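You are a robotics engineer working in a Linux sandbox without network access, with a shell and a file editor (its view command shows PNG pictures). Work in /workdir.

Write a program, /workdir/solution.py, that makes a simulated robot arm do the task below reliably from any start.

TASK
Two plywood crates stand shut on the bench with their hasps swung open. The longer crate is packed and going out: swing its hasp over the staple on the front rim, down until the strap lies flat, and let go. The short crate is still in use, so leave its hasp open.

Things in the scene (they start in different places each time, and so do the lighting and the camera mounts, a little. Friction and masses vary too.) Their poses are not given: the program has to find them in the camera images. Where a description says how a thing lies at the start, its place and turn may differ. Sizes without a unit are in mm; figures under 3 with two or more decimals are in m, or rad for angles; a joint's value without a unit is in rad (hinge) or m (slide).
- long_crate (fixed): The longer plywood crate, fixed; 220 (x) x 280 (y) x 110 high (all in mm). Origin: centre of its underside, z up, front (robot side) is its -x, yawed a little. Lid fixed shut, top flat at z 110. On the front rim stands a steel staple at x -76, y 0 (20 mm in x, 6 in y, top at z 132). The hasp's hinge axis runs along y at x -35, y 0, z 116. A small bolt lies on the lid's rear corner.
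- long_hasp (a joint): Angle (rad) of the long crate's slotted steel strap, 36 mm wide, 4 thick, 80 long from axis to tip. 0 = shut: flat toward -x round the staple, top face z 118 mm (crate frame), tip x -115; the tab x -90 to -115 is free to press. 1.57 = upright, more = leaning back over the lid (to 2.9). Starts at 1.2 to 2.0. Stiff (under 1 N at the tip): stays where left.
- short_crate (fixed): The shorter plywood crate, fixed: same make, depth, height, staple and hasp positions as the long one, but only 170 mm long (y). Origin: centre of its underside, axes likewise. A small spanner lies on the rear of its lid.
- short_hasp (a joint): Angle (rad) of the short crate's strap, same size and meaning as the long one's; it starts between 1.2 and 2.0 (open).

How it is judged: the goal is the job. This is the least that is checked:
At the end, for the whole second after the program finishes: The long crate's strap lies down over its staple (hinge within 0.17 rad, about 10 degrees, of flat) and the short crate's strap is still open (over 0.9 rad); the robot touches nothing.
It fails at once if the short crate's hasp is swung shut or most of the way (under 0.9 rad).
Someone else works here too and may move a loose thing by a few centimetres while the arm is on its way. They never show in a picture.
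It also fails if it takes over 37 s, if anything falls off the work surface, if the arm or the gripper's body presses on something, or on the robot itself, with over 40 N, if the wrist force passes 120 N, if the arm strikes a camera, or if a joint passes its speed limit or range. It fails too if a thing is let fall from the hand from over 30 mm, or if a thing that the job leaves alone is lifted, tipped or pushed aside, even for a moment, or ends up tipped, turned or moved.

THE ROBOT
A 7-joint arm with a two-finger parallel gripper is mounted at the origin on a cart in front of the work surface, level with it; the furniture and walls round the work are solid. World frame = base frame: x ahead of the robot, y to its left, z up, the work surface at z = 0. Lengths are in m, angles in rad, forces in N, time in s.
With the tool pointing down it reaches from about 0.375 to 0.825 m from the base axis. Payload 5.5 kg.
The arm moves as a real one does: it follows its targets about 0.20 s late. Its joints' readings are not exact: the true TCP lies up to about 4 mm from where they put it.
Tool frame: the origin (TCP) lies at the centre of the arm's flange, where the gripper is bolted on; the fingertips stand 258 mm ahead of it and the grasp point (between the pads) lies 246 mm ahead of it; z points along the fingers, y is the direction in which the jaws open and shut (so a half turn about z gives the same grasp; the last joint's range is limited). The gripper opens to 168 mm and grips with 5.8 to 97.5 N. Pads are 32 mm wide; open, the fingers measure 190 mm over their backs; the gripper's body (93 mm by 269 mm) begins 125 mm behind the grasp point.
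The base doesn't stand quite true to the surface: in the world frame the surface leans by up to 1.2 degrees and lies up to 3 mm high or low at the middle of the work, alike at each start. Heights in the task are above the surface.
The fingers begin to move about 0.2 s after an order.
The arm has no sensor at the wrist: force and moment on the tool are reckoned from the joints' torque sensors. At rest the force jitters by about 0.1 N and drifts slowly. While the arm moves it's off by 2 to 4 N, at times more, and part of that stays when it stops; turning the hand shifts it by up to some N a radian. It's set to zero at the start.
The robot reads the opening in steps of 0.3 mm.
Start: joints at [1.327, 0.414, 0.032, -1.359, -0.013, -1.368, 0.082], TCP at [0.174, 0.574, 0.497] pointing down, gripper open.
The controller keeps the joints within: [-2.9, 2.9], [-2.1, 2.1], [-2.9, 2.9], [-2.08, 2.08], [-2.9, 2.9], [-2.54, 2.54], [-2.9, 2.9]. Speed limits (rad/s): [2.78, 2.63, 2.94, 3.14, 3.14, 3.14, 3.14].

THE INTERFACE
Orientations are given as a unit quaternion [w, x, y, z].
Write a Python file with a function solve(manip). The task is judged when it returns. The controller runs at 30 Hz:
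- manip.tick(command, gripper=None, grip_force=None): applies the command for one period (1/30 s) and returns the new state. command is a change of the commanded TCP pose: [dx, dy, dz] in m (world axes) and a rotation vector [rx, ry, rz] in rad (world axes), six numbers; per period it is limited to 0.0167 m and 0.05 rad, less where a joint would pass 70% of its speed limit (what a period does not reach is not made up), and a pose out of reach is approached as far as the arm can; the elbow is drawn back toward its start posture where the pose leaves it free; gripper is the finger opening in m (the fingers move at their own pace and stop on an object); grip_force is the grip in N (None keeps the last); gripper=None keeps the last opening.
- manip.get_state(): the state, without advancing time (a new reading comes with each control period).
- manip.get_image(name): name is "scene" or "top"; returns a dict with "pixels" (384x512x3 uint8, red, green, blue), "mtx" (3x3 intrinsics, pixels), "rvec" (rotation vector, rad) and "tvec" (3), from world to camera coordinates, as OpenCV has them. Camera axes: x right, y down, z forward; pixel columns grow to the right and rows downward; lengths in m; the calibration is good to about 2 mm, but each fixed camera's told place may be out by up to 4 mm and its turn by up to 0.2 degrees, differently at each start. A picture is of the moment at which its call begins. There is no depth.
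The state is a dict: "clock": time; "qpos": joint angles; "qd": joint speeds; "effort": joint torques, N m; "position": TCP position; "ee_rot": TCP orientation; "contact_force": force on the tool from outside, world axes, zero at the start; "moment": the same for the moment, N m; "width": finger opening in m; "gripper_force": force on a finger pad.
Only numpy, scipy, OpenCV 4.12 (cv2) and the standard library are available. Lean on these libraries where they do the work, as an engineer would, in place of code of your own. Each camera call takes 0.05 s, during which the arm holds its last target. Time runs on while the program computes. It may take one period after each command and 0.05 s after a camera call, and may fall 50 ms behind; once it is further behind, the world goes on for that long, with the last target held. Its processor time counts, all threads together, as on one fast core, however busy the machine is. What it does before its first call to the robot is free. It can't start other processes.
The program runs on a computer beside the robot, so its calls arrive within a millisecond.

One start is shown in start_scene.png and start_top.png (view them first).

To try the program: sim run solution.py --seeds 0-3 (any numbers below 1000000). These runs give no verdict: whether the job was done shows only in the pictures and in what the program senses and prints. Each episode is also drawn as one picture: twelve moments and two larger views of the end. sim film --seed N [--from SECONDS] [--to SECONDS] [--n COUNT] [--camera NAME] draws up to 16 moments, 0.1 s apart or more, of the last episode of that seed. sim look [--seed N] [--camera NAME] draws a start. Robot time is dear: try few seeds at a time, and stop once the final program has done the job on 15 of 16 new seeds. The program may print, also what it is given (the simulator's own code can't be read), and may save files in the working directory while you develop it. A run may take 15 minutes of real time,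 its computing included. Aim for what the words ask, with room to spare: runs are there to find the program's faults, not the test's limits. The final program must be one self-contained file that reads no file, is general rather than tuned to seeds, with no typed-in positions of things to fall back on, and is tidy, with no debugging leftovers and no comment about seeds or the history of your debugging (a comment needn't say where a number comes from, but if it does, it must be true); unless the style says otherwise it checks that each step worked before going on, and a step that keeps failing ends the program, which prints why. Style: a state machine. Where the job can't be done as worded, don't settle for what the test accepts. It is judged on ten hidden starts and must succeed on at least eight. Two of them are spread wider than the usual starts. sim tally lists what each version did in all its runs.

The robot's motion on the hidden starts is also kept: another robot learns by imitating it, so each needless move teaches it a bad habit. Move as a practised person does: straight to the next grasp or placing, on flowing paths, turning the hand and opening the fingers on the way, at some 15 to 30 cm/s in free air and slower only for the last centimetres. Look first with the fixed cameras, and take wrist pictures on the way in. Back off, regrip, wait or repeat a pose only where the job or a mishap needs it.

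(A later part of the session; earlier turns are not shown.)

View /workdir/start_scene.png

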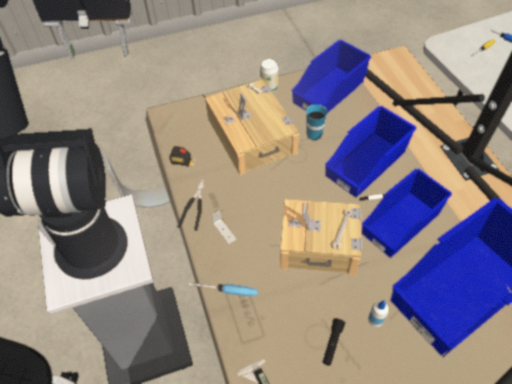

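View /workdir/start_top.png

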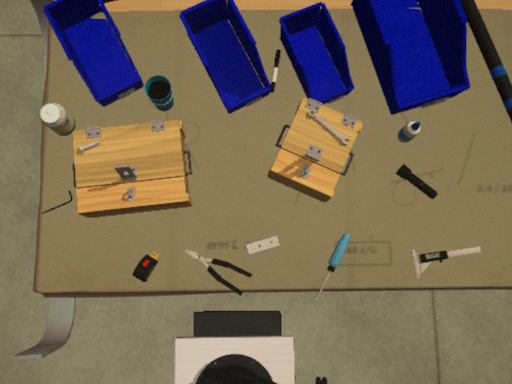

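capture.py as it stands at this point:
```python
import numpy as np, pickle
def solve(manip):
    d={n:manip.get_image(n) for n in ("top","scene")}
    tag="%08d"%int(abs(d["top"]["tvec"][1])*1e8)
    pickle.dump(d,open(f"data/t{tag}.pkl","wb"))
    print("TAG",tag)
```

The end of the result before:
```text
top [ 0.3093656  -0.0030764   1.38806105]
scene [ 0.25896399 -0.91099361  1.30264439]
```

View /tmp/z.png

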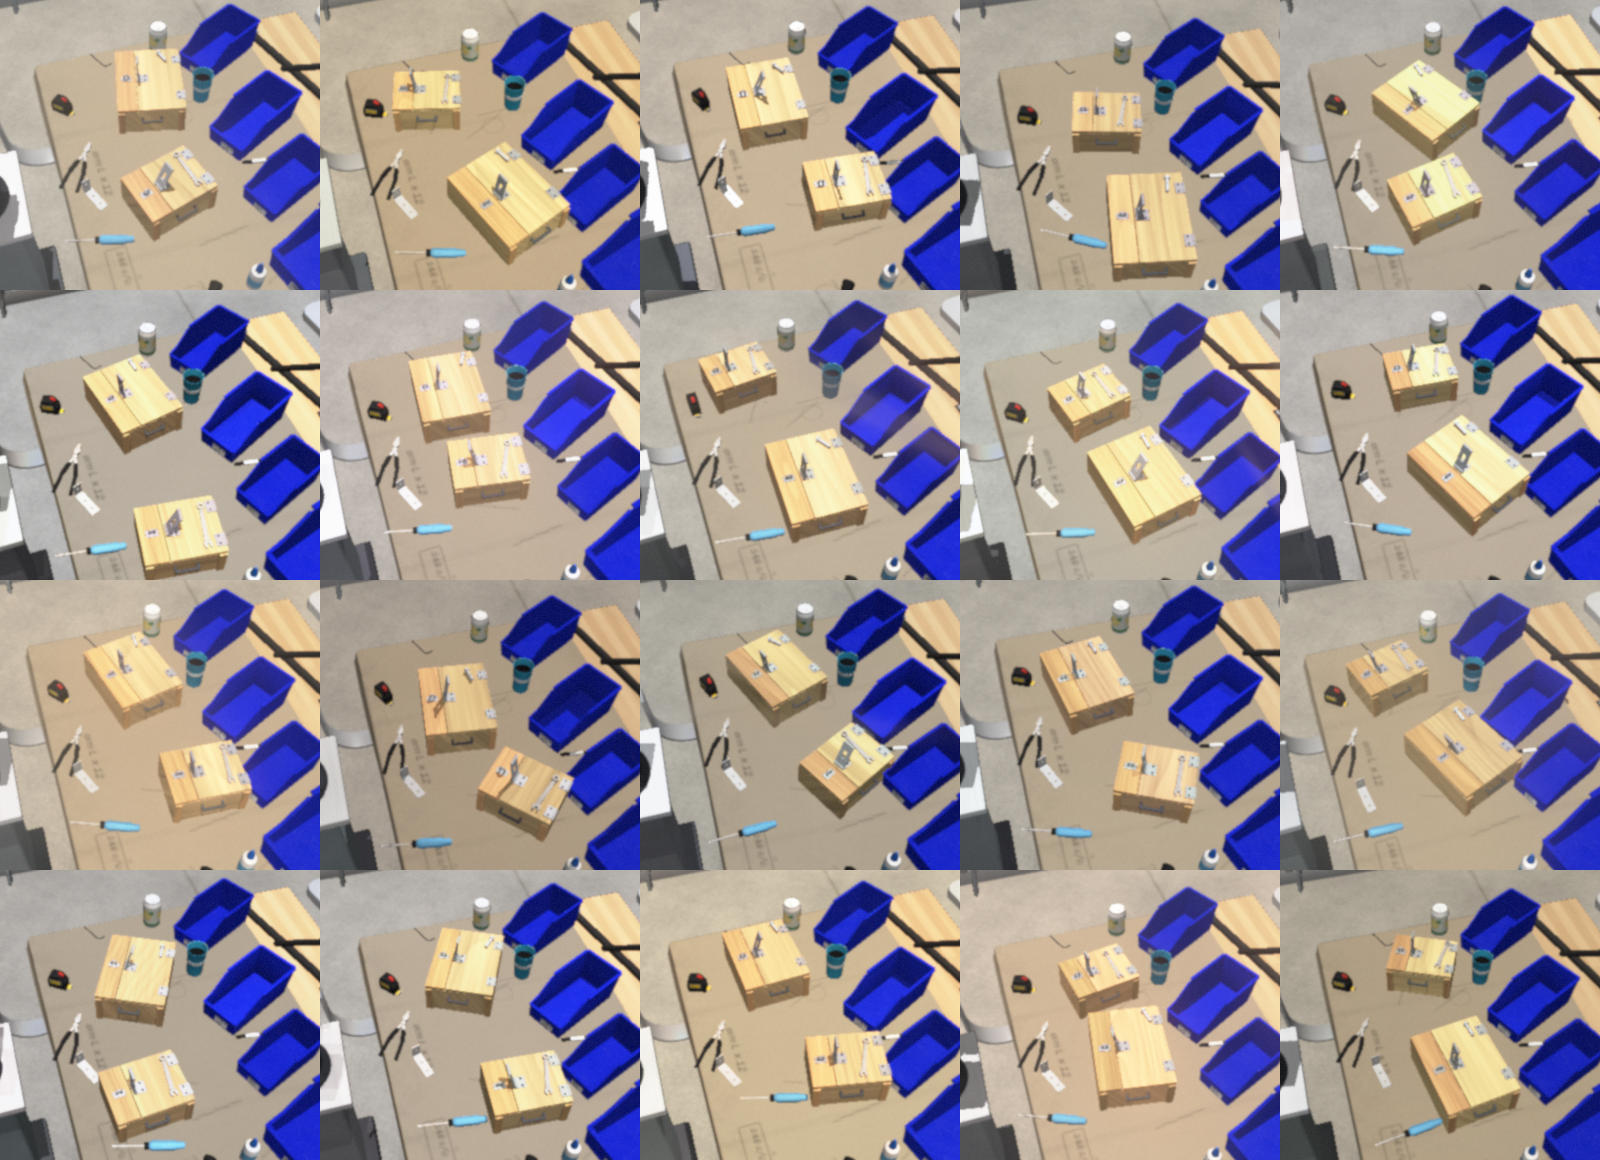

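```bash
cd /workdir; cat > dev1.py <<'E'
import pickle,cv2,numpy as np,time
def P(im): return im["mtx"]@np.c_[cv2.Rodrigues(im["rvec"])[0],im["tvec"]]
def rect(im,img,o,ex,ey,size):
    H=P(im)@np.array([[*ex,0],[*ey,0],[*o,1]]).T
    return cv2.warpPerspective(img,H,size,flags=cv2.INTER_LINEAR|cv2.WARP_INVERSE_MAP)
out=[]
for s in range(20):
    d=pickle.load(open(f"data/s{s}.pkl","rb"))
    im=d["top"]; f=im["pixels"].astype(np.float32)
    ch=f[...,0]-f[...,2]
    r=rect(im,ch,(0.95,0.6,.11),(0,-.003,0),(-.003,0,0),(400,230))
    print(s,np.percentile(r,[25,50,75,88,95]).round())
    out.append(np.clip(r*1.7,0,255).astype(np.uint8))
cv2.imwrite('/tmp/z.png',np.vstack([np.hstack(out[i:i+4]) for i in range(0,20,4)]))
E
python3 dev1.py
```

View /tmp/z.png

```text
0 [ 30.  51.  53.  55. 107.]
1 [ 38.  59.  61.  63. 116.]
2 [ 33.  54.  56.  58. 114.]
3 [ 27.  48.  50.  52. 104.]
4 [17. 39. 40. 42. 84.]
5 [ 14.  35.  36.  42. 101.]
6 [18. 36. 38. 41. 87.]
7 [18. 37. 38. 41. 96.]
8 [ 12.  32.  34.  46. 105.]
9 [21. 42. 43. 45. 97.]
10 [ 36.  59.  61.  64. 114.]
11 [ 29.  50.  52.  54. 103.]
12 [ 22.  44.  45.  47. 108.]
13 [ 26.  46.  49.  52. 102.]
14 [ 36.  58.  60.  62. 106.]
15 [ 21.  41.  44.  46. 101.]
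16 [ 18.  40.  41.  43. 104.]
17 [ 28.  43.  45.  48. 107.]
18 [ 33.  53.  55.  57. 114.]
19 [ 28.  44.  46.  48. 105.]
```

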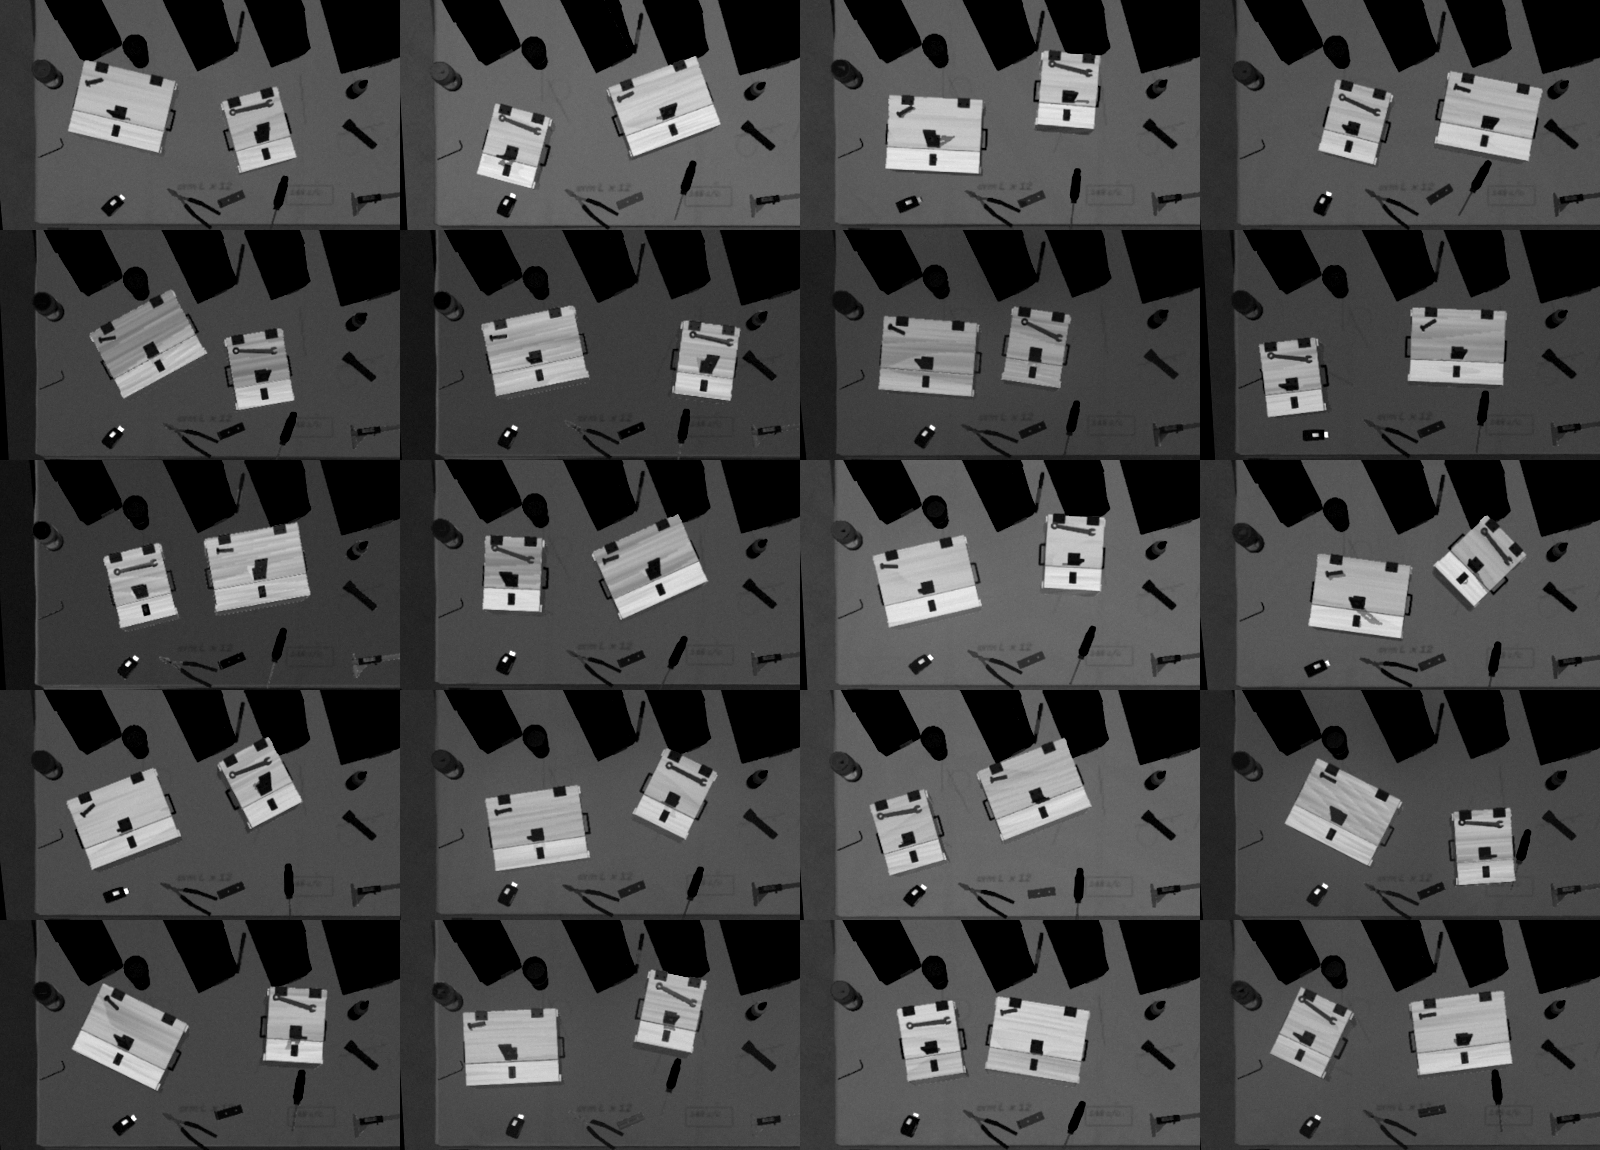

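```bash
cd /workdir; cat > vis.py <<'E'
import cv2, numpy as np
from scipy.optimize import least_squares
from scipy.ndimage import map_coordinates
DEPTH,LONG,SHORT,LID_Z=0.220,0.280,0.170,0.110
def rot_z(yaw):
    c,s=np.cos(yaw),np.sin(yaw); return np.array([[c,-s,0],[s,c,0],[0,0,1.]])
class View:
    def __init__(self,image):
        self.P=image["mtx"]@np.c_[cv2.Rodrigues(np.asarray(image["rvec"],float))[0],np.ravel(image["tvec"])]
        rgb=image["pixels"].astype(np.float32); self.rgb=rgb
        self.warmth=rgb[...,0]-rgb[...,2]
        self.sat=self.warmth/(rgb[...,0]+10)
    def project(self,p):
        h=p@self.P[:,:3].T+self.P[:,3]; return h[...,:2]/h[...,2:]
    def sample(self,img,p):
        uv=self.project(p); return map_coordinates(img,[uv[...,1],uv[...,0]],order=1,mode="nearest")
    def rectify(self,img,o,ex,ey,size):
        H=self.P@np.array([[*ex,0],[*ey,0],[*o,1]]).T
        return cv2.warpPerspective(img,H,size,flags=cv2.INTER_LINEAR|cv2.WARP_INVERSE_MAP)
def search(top):
    cell,n=0.005,280; centre=np.array([.6,0,LID_Z])
    def plan(img,yaw):
        R=rot_z(yaw); o=centre-(R[:,0]+R[:,1])*cell*(n-1)/2
        return top.rectify(img,o,R[:,0]*cell,R[:,1]*cell,(n,n)),o,R
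    w=plan(top.warmth,0)[0][40:-40,90:-90]
    bench,lid=np.percentile(w,[50,95])
    wood=(top.warmth>(bench+lid)/2).astype(np.float32)
    best={LONG:(-9,),SHORT:(-9,)}
    for yaw in np.radians(np.arange(-72,73,4)):
        m,o,R=plan(wood,yaw)
        for L in best:
            a,b=round(DEPTH/cell),round(L/cell)
            i=cv2.boxFilter(m,-1,(a,b),normalize=False,borderType=cv2.BORDER_CONSTANT); out=cv2.boxFilter(m,-1,(a+8,b+8),normalize=False,borderType=cv2.BORDER_CONSTANT)
            sc=i/(a*b)-2*(out-i)/((a+8)*(b+8)-a*b)
            _,v,_,(u,r)=cv2.minMaxLoc(sc)
            if v>best[L][0]: best[L]=(v,o+R@[(u-.5)*cell,(r-.5)*cell,0],yaw)
    return best
def outline(view,pose,L):
    pose=np.array(pose,float)
    pts,nor=[],[]
    for sg in(-1,1):
        for y in np.linspace(-1,1,24)*(L/2-.025): pts.append([sg*DEPTH/2,y,LID_Z]);nor.append([sg,0,0])
        for x in np.linspace(-1,1,20)*(DEPTH/2-.025): pts.append([x,sg*L/2,LID_Z]);nor.append([0,sg,0])
    pts,nor=np.array(pts),np.array(nor,float)
    for reach in(.012,.006):
        t=np.arange(-reach,reach+1e-6,.0005)
        R=rot_z(pose[2]);o=np.r_[pose[:2],0]
        line=(pts[:,None]+t[None,:,None]*nor[:,None])@R.T+o
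        N=nor@R.T
        drop=view.sample(view.warmth,line-N[:,None]*.002)-view.sample(view.warmth,line+N[:,None]*.002)
        e=line[np.arange(len(pts)),drop.argmax(1)]
        def res(p): return (((e-np.r_[p[:2],0])@rot_z(p[2])-pts)*nor).sum(1)*1000
        f=least_squares(res,pose,loss="cauchy",f_scale=1.5,x_scale=[1,1,8]);pose=f.x
    return pose,f.fun
E
cat > dev2.py <<'E'
from vis import *
import pickle,time
acc={"top":[], "scene":[]}
for s in range(20):
    d=pickle.load(open(f"data/s{s}.pkl","rb"));t=time.process_time()
    V={n:View(d[n]) for n in acc}
    b=search(V["top"]);t1=time.process_time()-t
    p,r=outline(V["top"],[*b[LONG][1][:2],b[LONG][2]],LONG)
    q,r2=outline(V["scene"],p,LONG)
    print(s,"%.2f %.2f"%(b[LONG][0],b[SHORT][0]),b[SHORT][1].round(2),p.round(3),((q-p)*1000).round(1),[np.median(x).round(1) for x in np.split(r,[24,44,68])],[np.median(x).round(1) for x in np.split(r2,[24,44,68])],"%.2f"%t1)
    for n,pp in(("top",p),("scene",q)):
        R=rot_z(pp[2]);o=np.r_[pp[:2],0]+R@[-.13,.16,.11]
        acc[n].append(V[n].rectify(V[n].rgb,o,R[:,0]*.0004,-R[:,1]*.0004,(650,800)))
im=np.hstack([np.mean(acc[n],0) for n in acc])[...,::-1].astype(np.uint8)
cv2.imwrite("/tmp/z.png",im)
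E
python3 dev2.py | sed 's/np.float64//g'
```

View /tmp/z.png

```text
0 0.79 0.72 [ 0.56 -0.18  0.11] [ 0.633  0.236 -0.232] [ -2.3   4.8 -28. ] [(-0.2), (-0.2), (-0.3), (-0.4)] [(2.1), (2.7), (1.7), (4.4)] 0.05
1 0.86 0.72 [0.51 0.26 0.11] [ 0.633 -0.192  0.354] [ 4.2 -4.3  0.4] [(-0.1), (-0.1), (0.0), (-0.3)] [(0.3), (1.4), (3.5), (2.7)] 0.04
2 0.83 0.69 [ 0.68 -0.21  0.11] [ 0.548  0.199 -0.05 ] [-6.8  3.1 -0.3] [(-0.1), (0.1), (-0.4), (-0.0)] [(0.3), (1.0), (4.7), (4.5)] 0.04
3 0.81 0.71 [0.58 0.14 0.11] [ 0.603 -0.266 -0.19 ] [-0.5  2.2  1.5] [(0.0), (0.3), (0.0), (0.4)] [(0.4), (0.4), (1.9), (0.7)] 0.04
4 0.78 0.68 [ 0.53 -0.18  0.11] [0.61  0.158 0.496] [-3.  -0.1 19. ] [(0.0), (-0.1), (-0.1), (0.1)] [(0.4), (2.1), (5.0), (1.2)] 0.04
5 0.89 0.70 [ 0.56 -0.32  0.11] [0.589 0.198 0.207] [-1.4 -1.2 10.7] [(-0.1), (-0.1), (-0.4), (-0.2)] [(0.4), (1.2), (4.4), (2.2)] 0.04
6 0.84 0.72 [ 0.6  -0.11  0.11] [ 0.572  0.217 -0.076] [-0.7  1.3  0.3] [(-0.1), (-0.0), (-0.2), (-0.5)] [(0.1), (1.6), (4.0), (5.4)] 0.04
7 0.80 0.76 [0.51 0.33 0.11] [ 0.603 -0.172 -0.043] [-4.9 -0.2 -3.2] [(0.2), (0.3), (0.2), (0.1)] [(0.3), (1.5), (3.2), (3.0)] 0.04
8 0.76 0.72 [0.57 0.18 0.11] [ 0.63  -0.172  0.179] [3.8 0.3 5.5] [(0.4), (0.5), (1.1), (0.5)] [(0.3), (1.4), (5.4), (2.0)] 0.04
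9 0.82 0.62 [0.61 0.27 0.11] [ 0.632 -0.149  0.42 ] [-6.3  3.3  0.4] [(-0.1), (0.5), (-0.3), (0.5)] [(0.2), (1.1), (4.5), (3.5)] 0.04
10 0.85 0.72 [ 0.67 -0.22  0.11] [0.588 0.222 0.23 ] [1.3 2.  2. ] [(-0.2), (-0.3), (-0.7), (-0.3)] [(0.2), (0.7), (5.4), (5.5)] 0.04
11 0.84 0.68 [ 0.65 -0.24  0.11] [ 0.544  0.122 -0.133] [-0.3 -1.8  2.5] [(-0.5), (-0.7), (-0.9), (-0.5)] [(-0.1), (-0.5), (-0.9), (-0.4)] 0.04
12 0.85 0.74 [ 0.67 -0.18  0.11] [0.565 0.233 0.366] [ 0.5 -6.7  3.1] [(-0.2), (-0.3), (-0.4), (-0.3)] [(0.4), (-0.5), (0.9), (-0.2)] 0.04
13 0.83 0.72 [ 0.64 -0.22  0.11] [0.537 0.191 0.146] [-2.6 -0.3  5.9] [(-0.3), (-0.0), (-0.5), (-0.3)] [(0.5), (0.5), (2.5), (0.8)] 0.04
14 0.82 0.77 [0.52 0.28 0.11] [ 0.655 -0.101  0.368] [ 1.2  0.6 11.6] [(0.1), (0.3), (0.1), (0.4)] [(0.7), (0.5), (4.3), (0.5)] 0.04
15 0.83 0.72 [ 0.48 -0.25  0.11] [ 0.586  0.173 -0.467] [ 3.2 -2.3 -3.6] [(-0.0), (0.0), (-0.2), (0.0)] [(0.5), (1.4), (1.0), (4.6)] 0.04
16 0.79 0.73 [ 0.63 -0.29  0.11] [ 0.602  0.213 -0.451] [5.4 5.4 1.2] [(0.0), (-0.2), (-0.1), (-0.1)] [(0.5), (1.1), (1.7), (5.0)] 0.04
17 0.81 0.75 [ 0.68 -0.21  0.11] [0.57  0.268 0.05 ] [ 0.4  0.1 -1.1] [(-0.6), (-0.4), (-0.6), (-0.6)] [(0.5), (2.0), (3.3), (2.2)] 0.04
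18 0.82 0.77 [0.59 0.21 0.11] [ 0.592 -0.112 -0.158] [ 1.1 -6.  -3.2] [(-0.4), (-0.6), (-0.7), (-0.5)] [(0.3), (1.3), (3.0), (3.4)] 0.04
19 0.81 0.75 [0.61 0.27 0.11] [ 0.613 -0.183  0.124] [-7.9 -6.9  3. ] [(-0.4), (-0.1), (-0.5), (-0.4)] [(0.4), (0.5), (1.7), (0.8)] 0.04
```

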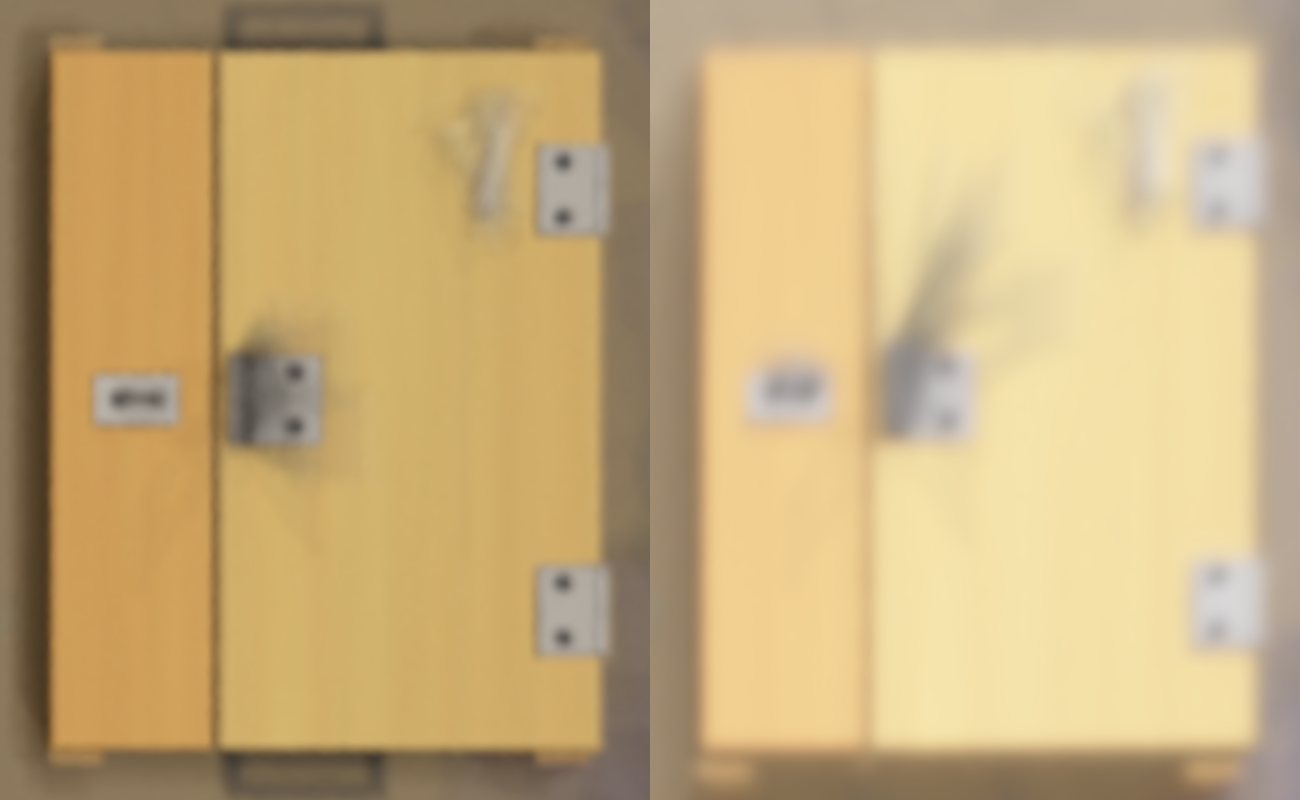

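```bash
cd /workdir; cat >> vis.py <<'E'

HINGE=np.array([-.035,0,.116]); STRAP_L,STRAP_W,STRAP_T=.080,.036,.004
PLATES=[(-.093,-.059,-.010,.010),(-.039,-.002,-.018,.018),(.084,.113,.066,.102),(.084,.113,-.102,-.066)]
CELL=.001
class Lid:
    def __init__(self,view,pose,L):
        self.view,self.L=view,L
        self.R=rot_z(pose[2]); self.o=np.r_[pose[:2],0.]
        self.corner=np.array([-DEPTH/2,-L/2,LID_Z]); self.size=(round(DEPTH/CELL)+1,round(L/CELL)+1)
        self.eye=-np.linalg.solve(view.P[:,:3],view.P[:,3])
    def steel(self):
        sat=self.view.rectify(self.view.sat,self.o+self.R@self.corner,self.R[:,0]*CELL,self.R[:,1]*CELL,self.size)
        wood=np.percentile(sat,60,axis=0)
        wood=np.maximum(wood,.8*np.median(sat))
        grey=np.percentile(sat,2)
        return np.clip((wood-sat)/(wood-grey)*1.3-.2,0,1).astype(np.float32)
    def fill(self,img,pts,val=255):
        eye=(self.eye-self.o)@self.R
        p=eye+(pts-eye)*((LID_Z-eye[2])/(pts[:,2]-eye[2]))[:,None]
        uv=np.round((p-self.corner)[:,:2]/CELL*16).astype(np.int32)
        cv2.fillConvexPoly(img,cv2.convexHull(uv),val,cv2.LINE_8,4)
    def model(self,angle=None):
        img=np.zeros(self.size[::-1],np.uint8)
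        for x0,x1,y0,y1 in PLATES[:4 if self.L==LONG else 2]:
            self.fill(img,np.array([[x,y,LID_Z+.002] for x in(x0,x1) for y in(y0,y1)]))
        self.fill(img,np.array([[x,y,z] for x in(-.086,-.066) for y in(-.003,.003) for z in(LID_Z,.132)]))
        if angle is not None:
            a=np.array([-np.cos(angle),0,np.sin(angle)]);n=np.array([np.sin(angle),0,np.cos(angle)])
            for r0,r1,y0,y1 in((0,.028,-.018,.018),(.054,.08,-.018,.018),(0,.08,.006,.018),(0,.08,-.018,-.006)):
                self.fill(img,np.array([HINGE+r*a+t*n+[0,y,0] for r in(r0,r1) for y in(y0,y1) for t in(-.002,.002)]))
        return cv2.GaussianBlur(img.astype(np.float32)/255,(0,0),2)
    def register(self):
        m=12
        sc=cv2.matchTemplate(np.pad(self.steel(),m),self.model(),cv2.TM_CCORR_NORMED)
        _,v,_,(u,r)=cv2.minMaxLoc(sc)
        self.o=self.o+self.R@[(u-m)*CELL,(r-m)*CELL,0]
        return v,u-m,r-m
    def misfit(self,angles):
        s=self.steel()
        return np.array([((s-self.model(a))[6:-6,3:-3]**2).sum() for a in angles])
E
cat > dev3.py <<'E'
from vis import *
import pickle,time
A=np.arange(0,2.9,.05);out=[]
for s in range(20):
    d=pickle.load(open(f"data/s{s}.pkl","rb"));t=time.process_time()
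    V={n:View(d[n]) for n in ("top","scene")}
    b=search(V["top"]);txt=""
    for L in(LONG,SHORT):
        p,r=outline(V["top"],[*b[L][1][:2],b[L][2]],L)
        lids=[Lid(v,p,L) for v in V.values()]
        reg=[l.register() for l in lids];E=[l.misfit(A) for l in lids]
        a=A[sum(E).argmin()]
        txt+=" | "+" ".join("%.2f %2d %2d"%r for r in reg)+" a %.2f %.2f -> %.2f"%(A[E[0].argmin()],A[E[1].argmin()],a)
        if L==LONG:
            out.append(np.hstack([np.dstack([l.steel(),l.steel(),l.model(a)])[40:-20,:170] for l in lids]))
    print(s,txt,"%.2f"%(time.process_time()-t))
cv2.imwrite('/tmp/z.png',(np.vstack([np.hstack(out[i:i+4]) for i in range(0,20,4)])*255).astype(np.uint8))
E
python3 dev3.py
```

View /tmp/z.png

```text
0  | 0.91  0  1 0.88 -3  5 a 1.55 1.50 -> 1.50 | 0.63  2 -2 0.55 -4  6 a 2.00 2.05 -> 2.00 0.16
1  | 0.90  0 -1 0.77  3 -4 a 1.75 1.75 -> 1.75 | 0.65 -2  0 0.65  4 -2 a 1.45 1.45 -> 1.45 0.16
2  | 0.87  0  1 0.83 -4  5 a 1.95 1.95 -> 1.95 | 0.62 -1 -1 0.58 -6  6 a 1.60 1.60 -> 1.60 0.15
3  | 0.91  0 -1 0.86  0  3 a 1.70 1.70 -> 1.70 | 0.62  1  1 0.61  1 -2 a 1.60 1.55 -> 1.55 0.16
4  | 0.93  0  0 0.84  0  2 a 1.30 1.30 -> 1.30 | 0.63  0 -1 0.58 -1 -1 a 1.75 1.75 -> 1.75 0.15
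5  | 0.91  0  1 0.83  0 -1 a 1.55 1.50 -> 1.50 | 0.60  2 -2 0.59  4  0 a 1.95 1.95 -> 1.95 0.15
6  | 0.90  0  1 0.87  0  3 a 1.65 1.65 -> 1.65 | 0.64 -2  0 0.58  1  4 a 1.35 1.30 -> 1.30 0.15
7  | 0.91  0 -1 0.85 -2  1 a 1.65 1.35 -> 1.60 | 0.61  1  1 0.56 -3 -2 a 1.60 1.25 -> 1.55 0.16
8  | 0.86  0 -1 0.73  6  1 a 2.05 2.00 -> 2.00 | 0.64  2  1 0.61  6 -1 a 1.70 1.70 -> 1.70 0.15
9  | 0.87  0 -1 0.81 -1  7 a 1.95 1.90 -> 1.95 | 0.64  2  2 0.60 -7  6 a 1.75 1.70 -> 1.75 0.15
10  | 0.92  0  1 0.79  3  4 a 1.50 1.50 -> 1.50 | 0.65 -1  0 0.63  3  5 a 1.45 1.45 -> 1.45 0.15
11  | 0.92  0  0 0.88  0 -2 a 1.70 1.70 -> 1.70 | 0.63 -1 -1 0.60 -3  0 a 1.45 1.45 -> 1.45 0.15
12  | 0.93  0  1 0.85  0 -7 a 1.40 1.35 -> 1.40 | 0.61  2 -2 0.58  2 -4 a 1.95 2.05 -> 1.95 0.15
13  | 0.92  0  1 0.86 -1  0 a 1.55 1.50 -> 1.50 | 0.62 -1  0 0.64 -4  1 a 1.45 1.45 -> 1.45 0.15
14  | 0.91  0  0 0.84  1  1 a 1.25 1.25 -> 1.25 | 0.64  1  1 0.64  2 -1 a 1.35 1.30 -> 1.35 0.16
15  | 0.90  0  1 0.86  2  0 a 1.85 1.85 -> 1.85 | 0.60  1 -1 0.61  3 -3 a 1.50 1.50 -> 1.50 0.15
16  | 0.90  0  1 0.87  1  9 a 1.70 1.70 -> 1.70 | 0.63 -2 -1 0.63  4  7 a 1.30 1.30 -> 1.30 0.15
17  | 0.88  0  1 0.81  0  1 a 1.85 1.90 -> 1.90 | 0.60 -2 -1 0.61  3  3 a 1.55 1.55 -> 1.55 0.15
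18  | 0.94  0  0 0.85  3 -4 a 1.30 1.30 -> 1.30 | 0.65  1  1 0.64  2 -6 a 1.55 1.50 -> 1.50 0.15
19  | 0.91  0 -1 0.85 -7 -5 a 1.65 1.65 -> 1.65 | 0.60  0  0 0.64 -5 -11 a 1.60 1.65 -> 1.60 0.15
```

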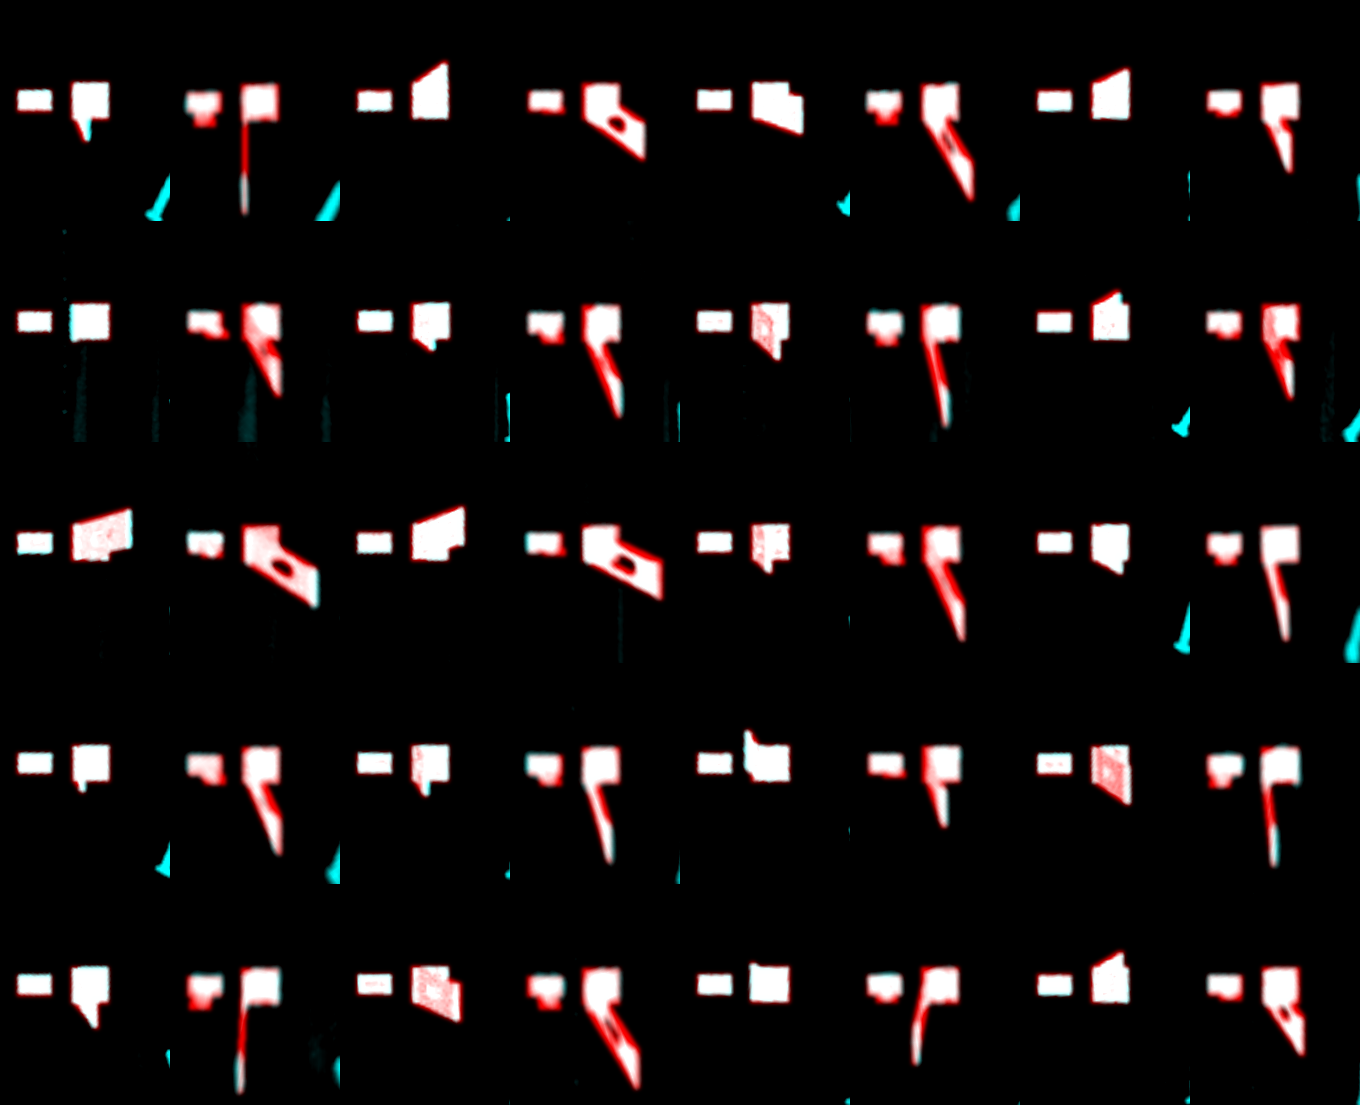

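```bash
cd /workdir; cat > solution.py <<'E'
"""Shut the long crate's hasp and leave the short crate's hasp open.

The fixed cameras give the crate's pose and the strap's angle. The closed
fingers hook down behind the strap, sweep it over the staple and press its tab
until the rim is felt. The hand then lifts off and a picture confirms the job.

States: LOOK -> SWING -> PRESS -> LIFT -> CHECK -> DONE, or FAILED with a reason.
"""
from enum import Enum, auto

import cv2
import numpy as np
from scipy.interpolate import BSpline
from scipy.ndimage import map_coordinates
from scipy.optimize import least_squares
from scipy.spatial.transform import Rotation

# Crates, in the crate frame (m).
DEPTH, LONG, SHORT, LID_Z = 0.220, 0.280, 0.170, 0.110
HINGE = np.array([-0.035, 0.0, 0.116])
STRAP_LENGTH, STRAP_HALF_THICK, SHUT_Z = 0.080, 0.002, 0.118
STAPLE = ((-0.086, -0.066), (-0.003, 0.003), (LID_Z, 0.132))
# Steel plates on the long crate's top as (x range, y range): the staple's
# plate, the hasp's leaf and the two lid hinges.
PLATES = (((-0.093, -0.059), (-0.010, 0.010)), ((-0.039, -0.002), (-0.018, 0.018)),
          ((0.084, 0.113), (0.066, 0.102)), ((0.084, 0.113), (-0.102, -0.066)))
# The strap round its slot as (range from the axis, y range).
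STRAP_PIECES = (((0.0, 0.028), (-0.018, 0.018)), ((0.054, 0.080), (-0.018, 0.018)),
                ((0.0, 0.080), (0.006, 0.018)), ((0.0, 0.080), (-0.018, -0.006)))

# Robot.
DT = 1 / 30
LAG_TICKS = 6
FINGER_REACH = 0.258        # from the flange to the fingertips
FINGER_HALF_THICK = 0.011   # closed fingers, along the jaws' direction
WRIST_RANGE = 2.5           # of the last joint, with room to its limit

# Motion. Heights and x are of the fingertips, in the crate frame.
TRAVEL_Z = 0.240            # clears an upright strap
PUSH_RADIUS = 0.056         # where the fingers meet the strap, from its axis
HOOK_GAP = 0.022            # between strap and fingers on the way down behind it
PRESS_X = -0.110            # on the tab, with the fingers' back clear of the staple
PRESS_FROM_Z, PRESS_TO_Z = 0.131, 0.103
FREE_SPEED, SWING_SPEED, PRESS_SPEED = 0.28, 0.10, 0.02
ACCELERATION = 0.6
TURN_RATE = 1.0

# Checks.
PRESS_FORCE, JAM_FORCE = 5.0, 20.0
SHUT_ANGLE = 0.12
MAX_TRIES = 3


def rot_z(yaw):
    return Rotation.from_euler("z", yaw).as_matrix()


def box_corners(xs, ys, zs):
    return np.array([[x, y, z] for x in xs for y in ys for z in zs])


def strap_frame(angle):
    """Rows: along the strap, along its axis, out of its outer face."""
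    c, s = np.cos(angle), np.sin(angle)
    return np.array([[-c, 0.0, s], [0.0, 1.0, 0.0], [s, 0.0, c]])


# ---------------------------------------------------------------- perception

class View:
    """A calibrated picture, with the colour measures that tell wood from the rest."""

    def __init__(self, image):
        rotation = cv2.Rodrigues(np.asarray(image["rvec"], float))[0]
        shift = np.ravel(image["tvec"])
        self.projection = np.asarray(image["mtx"]) @ np.c_[rotation, shift]
        self.eye = -rotation.T @ shift
        rgb = image["pixels"].astype(np.float32)
        self.warmth = rgb[..., 0] - rgb[..., 2]
        self.saturation = self.warmth / (rgb[..., 0] + 10)

    def sample(self, channel, points):
        h = points @ self.projection[:, :3].T + self.projection[:, 3]
        return map_coordinates(channel, [h[..., 1] / h[..., 2], h[..., 0] / h[..., 2]],
                               order=1, mode="nearest")

    def rectify(self, channel, corner, axes, cell, size):
        """The channel on a level grid: columns along axes[:, 0], rows along axes[:, 1]."""
        grid = np.vstack([np.c_[axes[:, :2] * cell, corner], [0, 0, 1]])
        return cv2.warpPerspective(channel, self.projection @ grid, size,
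                                   flags=cv2.INTER_LINEAR | cv2.WARP_INVERSE_MAP)


def search_crate(top, length):
    """Best fit of a wooden rectangle with no wood round it: (score, [x, y, yaw])."""
    cell, n, ring = 0.005, 280, 8
    middle = np.array([0.6, 0.0, LID_Z])    # of the arm's reach

    def plan_view(channel, axes):
        corner = middle - (axes[:, 0] + axes[:, 1]) * cell * (n - 1) / 2
        return top.rectify(channel, corner, axes, cell, (n, n)), corner

    in_reach = plan_view(top.warmth, np.eye(3))[0][40:-40, 90:-90]
    wood = (top.warmth > np.percentile(in_reach, [50, 95]).mean()).astype(np.float32)
    a, b = round(DEPTH / cell), round(length / cell)
    fits = []
    for yaw in np.radians(np.arange(-80, 81, 4)):
        axes = rot_z(yaw)
        mask, corner = plan_view(wood, axes)
        inner, outer = (cv2.boxFilter(mask, -1, (a + k, b + k), normalize=False,
                                      borderType=cv2.BORDER_CONSTANT) for k in (0, ring))
        score = inner / (a * b) - (outer - inner) / ((a + ring) * (b + ring) - a * b)
        _, best, _, (col, row) = cv2.minMaxLoc(score)
        centre = corner + axes @ [(col - 0.5) * cell, (row - 0.5) * cell, 0]
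        fits.append((best, np.r_[centre[:2], yaw]))
    return max(fits, key=lambda fit: fit[0])


def fit_outline(top, pose, length):
    """Refine [x, y, yaw] on the lid's four edges; also the share of them that fit."""
    along = np.linspace(-1, 1, 22)
    points, normals = [], []
    for side in (-1, 1):
        points += [[side * DEPTH / 2, t * (length / 2 - 0.025), LID_Z] for t in along]
        points += [[t * (DEPTH / 2 - 0.025), side * length / 2, LID_Z] for t in along]
        normals += [[side, 0, 0]] * len(along) + [[0, side, 0]] * len(along)
    points, normals = np.array(points), np.array(normals, float)

    def misfit(p, edge):
        return (((edge - [p[0], p[1], 0]) @ rot_z(p[2]) - points) * normals).sum(axis=1) * 1000

    for reach in (0.012, 0.006):
        axes = rot_z(pose[2])
        outward = (normals @ axes.T)[:, None]
        lines = ((points @ axes.T + [pose[0], pose[1], 0])[:, None]
                 + np.arange(-reach, reach, 0.0005)[:, None] * outward)
        drop = (top.sample(top.warmth, lines - 0.002 * outward)
                - top.sample(top.warmth, lines + 0.002 * outward))
        edge = lines[np.arange(len(points)), drop.argmax(axis=1)]
        fit = least_squares(misfit, pose, args=(edge,), loss="cauchy", f_scale=1.5,
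                            x_scale=[1, 1, 8])
        pose = fit.x
    return pose, np.mean(np.abs(fit.fun) < 2.5)


class LidMap:
    """One camera's picture of the long crate's top, laid out in the crate frame."""

    CELL = 0.001
    CORNER = np.array([-DEPTH / 2, -LONG / 2, LID_Z])
    SIZE = (round(DEPTH / CELL) + 1, round(LONG / CELL) + 1)

    def __init__(self, view, pose):
        """Line the map up with the steel plates, which takes out this camera's error."""
        self.eye = view.eye
        self.axes, self.origin = rot_z(pose[2]), np.r_[pose[:2], 0.0]
        self.learn_colours(view)
        slack = 18
        scores = cv2.matchTemplate(np.pad(self.steel(view), slack), self.draw(),
                                   cv2.TM_CCORR_NORMED)
        _, self.match, _, (col, row) = cv2.minMaxLoc(scores)
        self.origin = self.origin + self.axes @ [col - slack, row - slack, 0] * self.CELL
        self.learn_colours(view)

    def saturation(self, view):
        return view.rectify(view.saturation, self.origin + self.axes @ self.CORNER,
                            self.axes, self.CELL, self.SIZE)

    def learn_colours(self, view):
        """The grain runs along y, so the wood gets one level per column."""
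        saturation = self.saturation(view)
        self.wood = np.maximum(np.percentile(saturation, 60, axis=0),
                               0.8 * np.median(saturation))
        self.grey = np.percentile(saturation, 2)

    def steel(self, view):
        """0 on wood, 1 on steel."""
        share = (self.wood - self.saturation(view)) / np.maximum(self.wood - self.grey, 0.01)
        return np.clip(1.3 * share - 0.2, 0, 1).astype(np.float32)

    def silhouette(self, solids):
        """What convex solids, given by their corners in the crate frame, hide of the top."""
        eye = (self.eye - self.origin) @ self.axes
        mask = np.zeros(self.SIZE[::-1], np.uint8)
        for corners in solids:
            on_lid = eye + (corners - eye) * (LID_Z - eye[2]) / (corners[:, 2:] - eye[2])
            cells = np.round((on_lid - self.CORNER)[:, :2] / self.CELL * 16).astype(np.int32)
            cv2.fillConvexPoly(mask, cv2.convexHull(cells), 1, cv2.LINE_8, shift=4)
        return mask.astype(np.float32)

    def draw(self, angle=None):
        """The steel expected in the map, with the strap if its angle is given."""
        solids = [box_corners(xs, ys, [LID_Z + 0.002]) for xs, ys in PLATES]
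        solids.append(box_corners(*STAPLE))
        if angle is not None:
            faces = (-STRAP_HALF_THICK, STRAP_HALF_THICK)
            solids += [HINGE + box_corners(rs, ys, faces) @ strap_frame(angle)
                       for rs, ys in STRAP_PIECES]
        return cv2.GaussianBlur(self.silhouette(solids), (0, 0), 2)

    def misfit(self, view, angles, hidden_by=()):
        steel, seen = self.steel(view), 1 - self.silhouette(hidden_by)
        return np.array([(seen * (steel - self.draw(a)) ** 2)[6:-6, 3:-3].sum() for a in angles])


STRAP_ANGLES = np.arange(0.0, 2.9, 0.04)


# -------------------------------------------------------------------- motion

def time_path(controls, speed_limit, start_speed=0.0, end_speed=0.0):
    """One point per period along the rounded-off control polygon.

    speed_limit maps points to top speeds; bends and ends are taken within ACCELERATION.
    """
    spans = len(controls) - 2
    curve = BSpline(np.r_[0, 0, np.arange(spans + 1), spans, spans], np.array(controls), 2)
    u = np.linspace(0, spans, 60 * spans)
    points, d1, d2 = curve(u), curve(u, 1), curve(u, 2)
    bend = np.linalg.norm(np.cross(d1, d2), axis=1) / (np.linalg.norm(d1, axis=1) ** 3 + 1e-12)
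    steps = np.linalg.norm(np.diff(points, axis=0), axis=1)
    distance = np.r_[0, np.cumsum(steps)]
    square = np.minimum(speed_limit(points) ** 2, ACCELERATION / (bend + 1e-9))
    square[0], square[-1] = start_speed ** 2, end_speed ** 2
    ramp = 2 * ACCELERATION * distance
    square = np.minimum.accumulate(square - ramp) + ramp
    square = np.minimum.accumulate((square + ramp)[::-1])[::-1] - ramp
    speed = np.sqrt(np.maximum(square, 1e-8))
    times = np.r_[0, np.cumsum(2 * steps / (speed[1:] + speed[:-1]))]
    ticks = np.linspace(0, times[-1], int(np.ceil(times[-1] / DT)) + 1)[1:]
    return curve(np.interp(ticks, times, u))


class Arm:
    """Steers the fingertips and keeps track of the commanded pose."""

    def __init__(self, manip):
        self.manip = manip
        self.state = manip.get_state()
        self.position, self.rotation = self.flange()

    def flange(self):
        return (np.array(self.state["position"], float),
                Rotation.from_quat(self.state["ee_rot"], scalar_first=True))

    def tip(self):
        position, rotation = self.flange()
        return position + rotation.apply([0, 0, FINGER_REACH])

    def commanded_tip(self):
        return self.position + self.rotation.apply([0, 0, FINGER_REACH])

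    def force(self):
        return np.array(self.state["contact_force"], float)

    def step(self, tip, rotation=None):
        """One period towards a fingertip pose, with the fingers closing or closed."""
        rotation = self.rotation if rotation is None else rotation
        position = tip - rotation.apply([0, 0, FINGER_REACH])
        command = np.r_[position - self.position, (rotation * self.rotation.inv()).as_rotvec()]
        self.state = self.manip.tick(command, gripper=0.0, grip_force=20.0)
        self.position, self.rotation = position, rotation


# ------------------------------------------------------------- state machine

class State(Enum):
    LOOK = auto()
    SWING = auto()
    PRESS = auto()
    LIFT = auto()
    CHECK = auto()
    DONE = auto()
    FAILED = auto()


class HaspJob:
    """Each state is a method that does its step, checks it and returns the next state."""

    def __init__(self, manip):
        self.manip, self.arm = manip, Arm(manip)
        self.origin = self.axes = self.yaw = None   # the long crate's pose
        self.scene_map = None
        self.angle = None                           # of its strap, as last seen
        self.trouble = None                         # what went wrong in the current try
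        self.failures = {State.LOOK: 0, State.SWING: 0}

    def run(self):
        steps = {State.LOOK: self.look, State.SWING: self.swing, State.PRESS: self.press,
                 State.LIFT: self.lift, State.CHECK: self.check}
        state = State.LOOK
        while state in steps:
            state = steps[state]()
        if state is State.DONE:
            print(f"Hasp shut: the strap is seen at {self.angle:.2f} rad.")

    def retry(self, state, reason):
        self.failures[state] += 1
        if self.failures[state] >= MAX_TRIES:
            print(f"Giving up after {MAX_TRIES} tries: {reason}.")
            return State.FAILED
        print(f"Trying again: {reason}.")
        return state

    def to_world(self, point):
        return self.origin + np.asarray(point) @ self.axes.T

    def to_crate(self, point):
        return (point - self.origin) @ self.axes

    def look(self):
        top, scene = (View(self.manip.get_image(name)) for name in ("top", "scene"))
        score, pose = search_crate(top, LONG)
        pose, edge_share = fit_outline(top, pose, LONG)
        if score < 0.65 or edge_share < 0.6:
            return self.retry(State.LOOK, "no outline fits the long crate")
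        top_map, self.scene_map = LidMap(top, pose), LidMap(scene, pose)
        if top_map.match < 0.6:
            return self.retry(State.LOOK, "the long crate's staple and hinges are not seen")
        self.origin, self.axes, self.yaw = top_map.origin, top_map.axes, pose[2]
        misfit = top_map.misfit(top, STRAP_ANGLES)
        if self.scene_map.match > 0.5:
            self.origin = 0.7 * top_map.origin + 0.3 * self.scene_map.origin
            misfit += self.scene_map.misfit(scene, STRAP_ANGLES)
        self.angle = STRAP_ANGLES[misfit.argmin()]
        return State.SWING

    def hand_rotation(self):
        """Pointing down with a finger's back to the strap, by the shorter turn in range."""
        here = self.arm.commanded_tip()
        jaws = self.arm.rotation.apply([0, 1, 0])
        heading = np.arctan2(jaws[1], jaws[0])
        turn = (self.yaw - heading + np.pi / 2) % np.pi - np.pi / 2
        there = self.to_world([PRESS_X, 0, 0])
        base_turn = np.arctan2(there[1], there[0]) - np.arctan2(here[1], here[0])
        wrist = self.arm.state["qpos"][6] - (turn - base_turn)
        if abs(wrist) > WRIST_RANGE:
            turn += np.pi * np.sign(wrist)
        return Rotation.from_euler("xz", [np.pi, heading + turn + np.pi / 2])

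    def swing_controls(self):
        """Control polygon: over the strap, down behind it, round its arc to above the tab."""
        start = self.to_crate(self.arm.commanded_tip())
        finish = [[PRESS_X, 0, 0.148], [PRESS_X, 0, PRESS_FROM_Z]]
        if self.angle < 0.5:
            return [start, [PRESS_X, 0, 0.180], *finish]
        along = strap_frame(self.angle)[0]
        push_z = HINGE[2] + PUSH_RADIUS * np.sin(max(self.angle, np.pi / 2))
        rearmost = HINGE[0] + max(PUSH_RADIUS * along[0], STRAP_LENGTH * along[0])
        hook_x = rearmost + STRAP_HALF_THICK + HOOK_GAP + FINGER_HALF_THICK
        above = np.array([hook_x, 0, TRAVEL_Z])
        gap = np.linalg.norm(above - start)
        lead_in = above + (start - above) * min(0.12 / gap, 0.5)
        arc_x = min(hook_x - 0.035, -0.060)
        return [start, lead_in, above, [hook_x, 0, push_z],
                [arc_x, 0, min(push_z, 0.172)], *finish]

    def swing(self):
        self.trouble = None
        arm = self.arm
        start, turn = arm.rotation, (self.hand_rotation() * arm.rotation.inv()).as_rotvec()
        controls = self.swing_controls()
        free_speed = FREE_SPEED
        if np.linalg.norm(turn) > 0.05:
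            way = np.linalg.norm(controls[2] - controls[0])
            free_speed = min(FREE_SPEED, way * TURN_RATE / np.linalg.norm(turn))
        path = time_path(controls, end_speed=PRESS_SPEED, speed_limit=lambda points: np.interp(
            points[:, 2], [PRESS_FROM_Z, 0.150, 0.190, 0.225],
            [PRESS_SPEED, SWING_SPEED, SWING_SPEED, free_speed]))
        turn_ticks = max(np.argmax(path[:, 2] < 0.215), 1)
        for i, point in enumerate(path, 1):
            share = min(i / turn_ticks, 1.0)
            share = share * share * (3 - 2 * share)
            arm.step(self.to_world(point), Rotation.from_rotvec(share * turn) * start)
            if np.linalg.norm(arm.force()) > JAM_FORCE:
                self.trouble = "the hand met something hard during the swing"
                return State.LIFT
        return State.PRESS

    def press(self):
        arm = self.arm
        free_force = []
        for z in np.arange(PRESS_FROM_Z, PRESS_TO_Z, -PRESS_SPEED * DT)[1:]:
            arm.step(self.to_world([PRESS_X, 0, z]))
            free_force.append(arm.force()[2])
            if free_force[-1] - np.median(free_force[:LAG_TICKS]) > PRESS_FORCE:
                return State.LIFT
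        self.trouble = "the strap was not felt to come down on the rim"
        return State.LIFT

    def lift(self):
        start = self.arm.commanded_tip()
        end = np.r_[start[:2], max(TRAVEL_Z, start[2] + 0.02)]
        path = time_path([start, (start + end) / 2, end], start_speed=0.04,
                         speed_limit=lambda points: np.full(len(points), FREE_SPEED))
        for point in [*path, *[end] * LAG_TICKS]:
            self.arm.step(point)
        return State.CHECK

    def check(self):
        scene = View(self.manip.get_image("scene"))
        hand = self.to_crate(self.arm.tip()) + box_corners(
            (-0.05, 0.05), (-0.03, 0.03), (-0.01, 0.15))
        misfit = self.scene_map.misfit(scene, STRAP_ANGLES, hidden_by=[hand])
        self.angle = STRAP_ANGLES[misfit.argmin()]
        if self.angle <= SHUT_ANGLE:
            return State.DONE
        return self.retry(State.SWING, self.trouble or f"the strap stands at {self.angle:.2f} rad")


def solve(manip):
    HaspJob(manip).run()
E
cat > wrap.txt <<'E'

_solve=solve
def solve(manip):
    import pickle
    class M:
        log=[];imgs=[]
        def get_state(s): return manip.get_state()
        def get_image(s,n):
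            im=manip.get_image(n); s.imgs.append((n,im)); return im
        def tick(s,c,**k):
            st=manip.tick(c,**k); s.log.append((np.array(c),st)); return st
    m=M(); job=HaspJob(m); p0=job.arm.position.copy()
    try: job.run()
    finally:
        tag="%08d"%int(abs(m.imgs[0][1]["tvec"][1])*1e8); print("TAG",tag)
        pickle.dump(dict(log=m.log,imgs=m.imgs,p0=p0,origin=job.origin,axes=job.axes),open(f"data/t{tag}.pkl","wb"))
E
cat > go.sh <<'E'
cat solution.py wrap.txt > trial.py; sim run trial.py --seeds $1 | tee run.log
python3 - <<'P'
import re,os
for s,t in re.findall(r"seed (\d+):.*?TAG (\d+)",open("run.log").read(),re.S): os.rename(f"data/t{t}.pkl",f"data/r{s}.pkl")
P
E
cat > off.py <<'E'
from solution import *
import pickle,time
for s in range(20):
    d=pickle.load(open(f"data/s{s}.pkl","rb"))
    class M:
        c=[]
        def get_state(s): return dict(position=[.1737,.5743,.496],ee_rot=[2.8e-4,.80297,.59601,-3.8e-4],qpos=[0]*6+[.082],contact_force=[0,0,0])
        def get_image(s,n): return d[n]
        def tick(s,c,**k): s.c.append(c); return s.get_state()
    m=M();j=HaspJob(m);t=time.process_time();st=j.look();t=time.process_time()-t;j.swing();c=np.array(m.c)
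    print(s,st,j.origin.round(3),round(j.yaw,2),round(j.angle,2),"%.2f"%t,len(c),np.linalg.norm(c[:,:3],axis=1).max().round(4),np.linalg.norm(c[:,3:],axis=1).max().round(3),c[:,5].sum().round(2),(j.arm.rotation.apply([0,1,0])@j.axes).round(2))
E
python3 off.py
```

```text
0 State.SWING [0.632 0.238 0.   ] -0.23 1.52 0.11 124 0.0093 0.001 0.06 [ 1. -0.  0.]
1 State.SWING [ 0.634 -0.193  0.   ] 0.35 1.76 0.11 164 0.0094 0.009 0.65 [ 1. -0.  0.]
2 State.SWING [0.547 0.201 0.   ] -0.05 1.92 0.10 130 0.0094 0.005 0.24 [1. 0. 0.]
3 State.SWING [ 0.603 -0.266  0.   ] -0.19 1.68 0.10 168 0.0094 0.001 0.1 [ 1. -0.  0.]
4 State.SWING [0.61  0.159 0.   ] 0.5 1.28 0.10 124 0.0093 0.016 0.79 [ 1. -0.  0.]
5 State.SWING [0.589 0.198 0.   ] 0.21 1.52 0.10 123 0.0093 0.01 0.5 [ 1. -0.  0.]
6 State.SWING [0.572 0.219 0.   ] -0.08 1.64 0.11 123 0.0093 0.005 0.22 [1. 0. 0.]
7 State.SWING [ 0.602 -0.172  0.   ] -0.04 1.6 0.10 157 0.0093 0.004 0.25 [ 1. -0.  0.]
8 State.SWING [ 0.632 -0.172  0.   ] 0.18 2.04 0.11 170 0.0093 0.007 0.47 [ 1. -0.  0.]
9 State.SWING [ 0.631 -0.148  0.   ] 0.42 1.92 0.10 164 0.0093 0.01 0.71 [1. 0. 0.]
10 State.SWING [0.588 0.224 0.   ] 0.23 1.48 0.11 120 0.0094 0.011 0.52 [ 1. -0.  0.]
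11 State.SWING [0.544 0.123 0.   ] -0.13 1.68 0.10 130 0.0093 0.003 0.16 [1. 0. 0.]
12 State.SWING [0.566 0.231 0.   ] 0.36 1.36 0.10 116 0.0093 0.015 0.66 [1. 0. 0.]
13 State.SWING [0.537 0.192 0.   ] 0.14 1.52 0.11 120 0.0093 0.01 0.44 [ 1. -0.  0.]
14 State.SWING [ 0.655 -0.101  0.   ] 0.37 1.24 0.11 148 0.0093 0.01 0.66 [1. 0. 0.]
15 State.SWING [0.587 0.174 0.   ] -0.47 1.84 0.11 134 0.0093 0.003 -0.17 [ 1. -0.  0.]
16 State.SWING [0.603 0.216 0.   ] -0.45 1.72 0.11 128 0.0094 0.003 -0.16 [1. 0. 0.]
17 State.SWING [0.57 0.27 0.  ] 0.05 1.88 0.10 126 0.0093 0.008 0.34 [ 1. -0.  0.]
18 State.SWING [ 0.593 -0.113  0.   ] -0.16 1.32 0.10 146 0.0093 0.002 0.14 [ 1. -0.  0.]
19 State.SWING [ 0.611 -0.186  0.   ] 0.12 1.64 0.10 160 0.0093 0.006 0.42 [ 1. -0.  0.]
```

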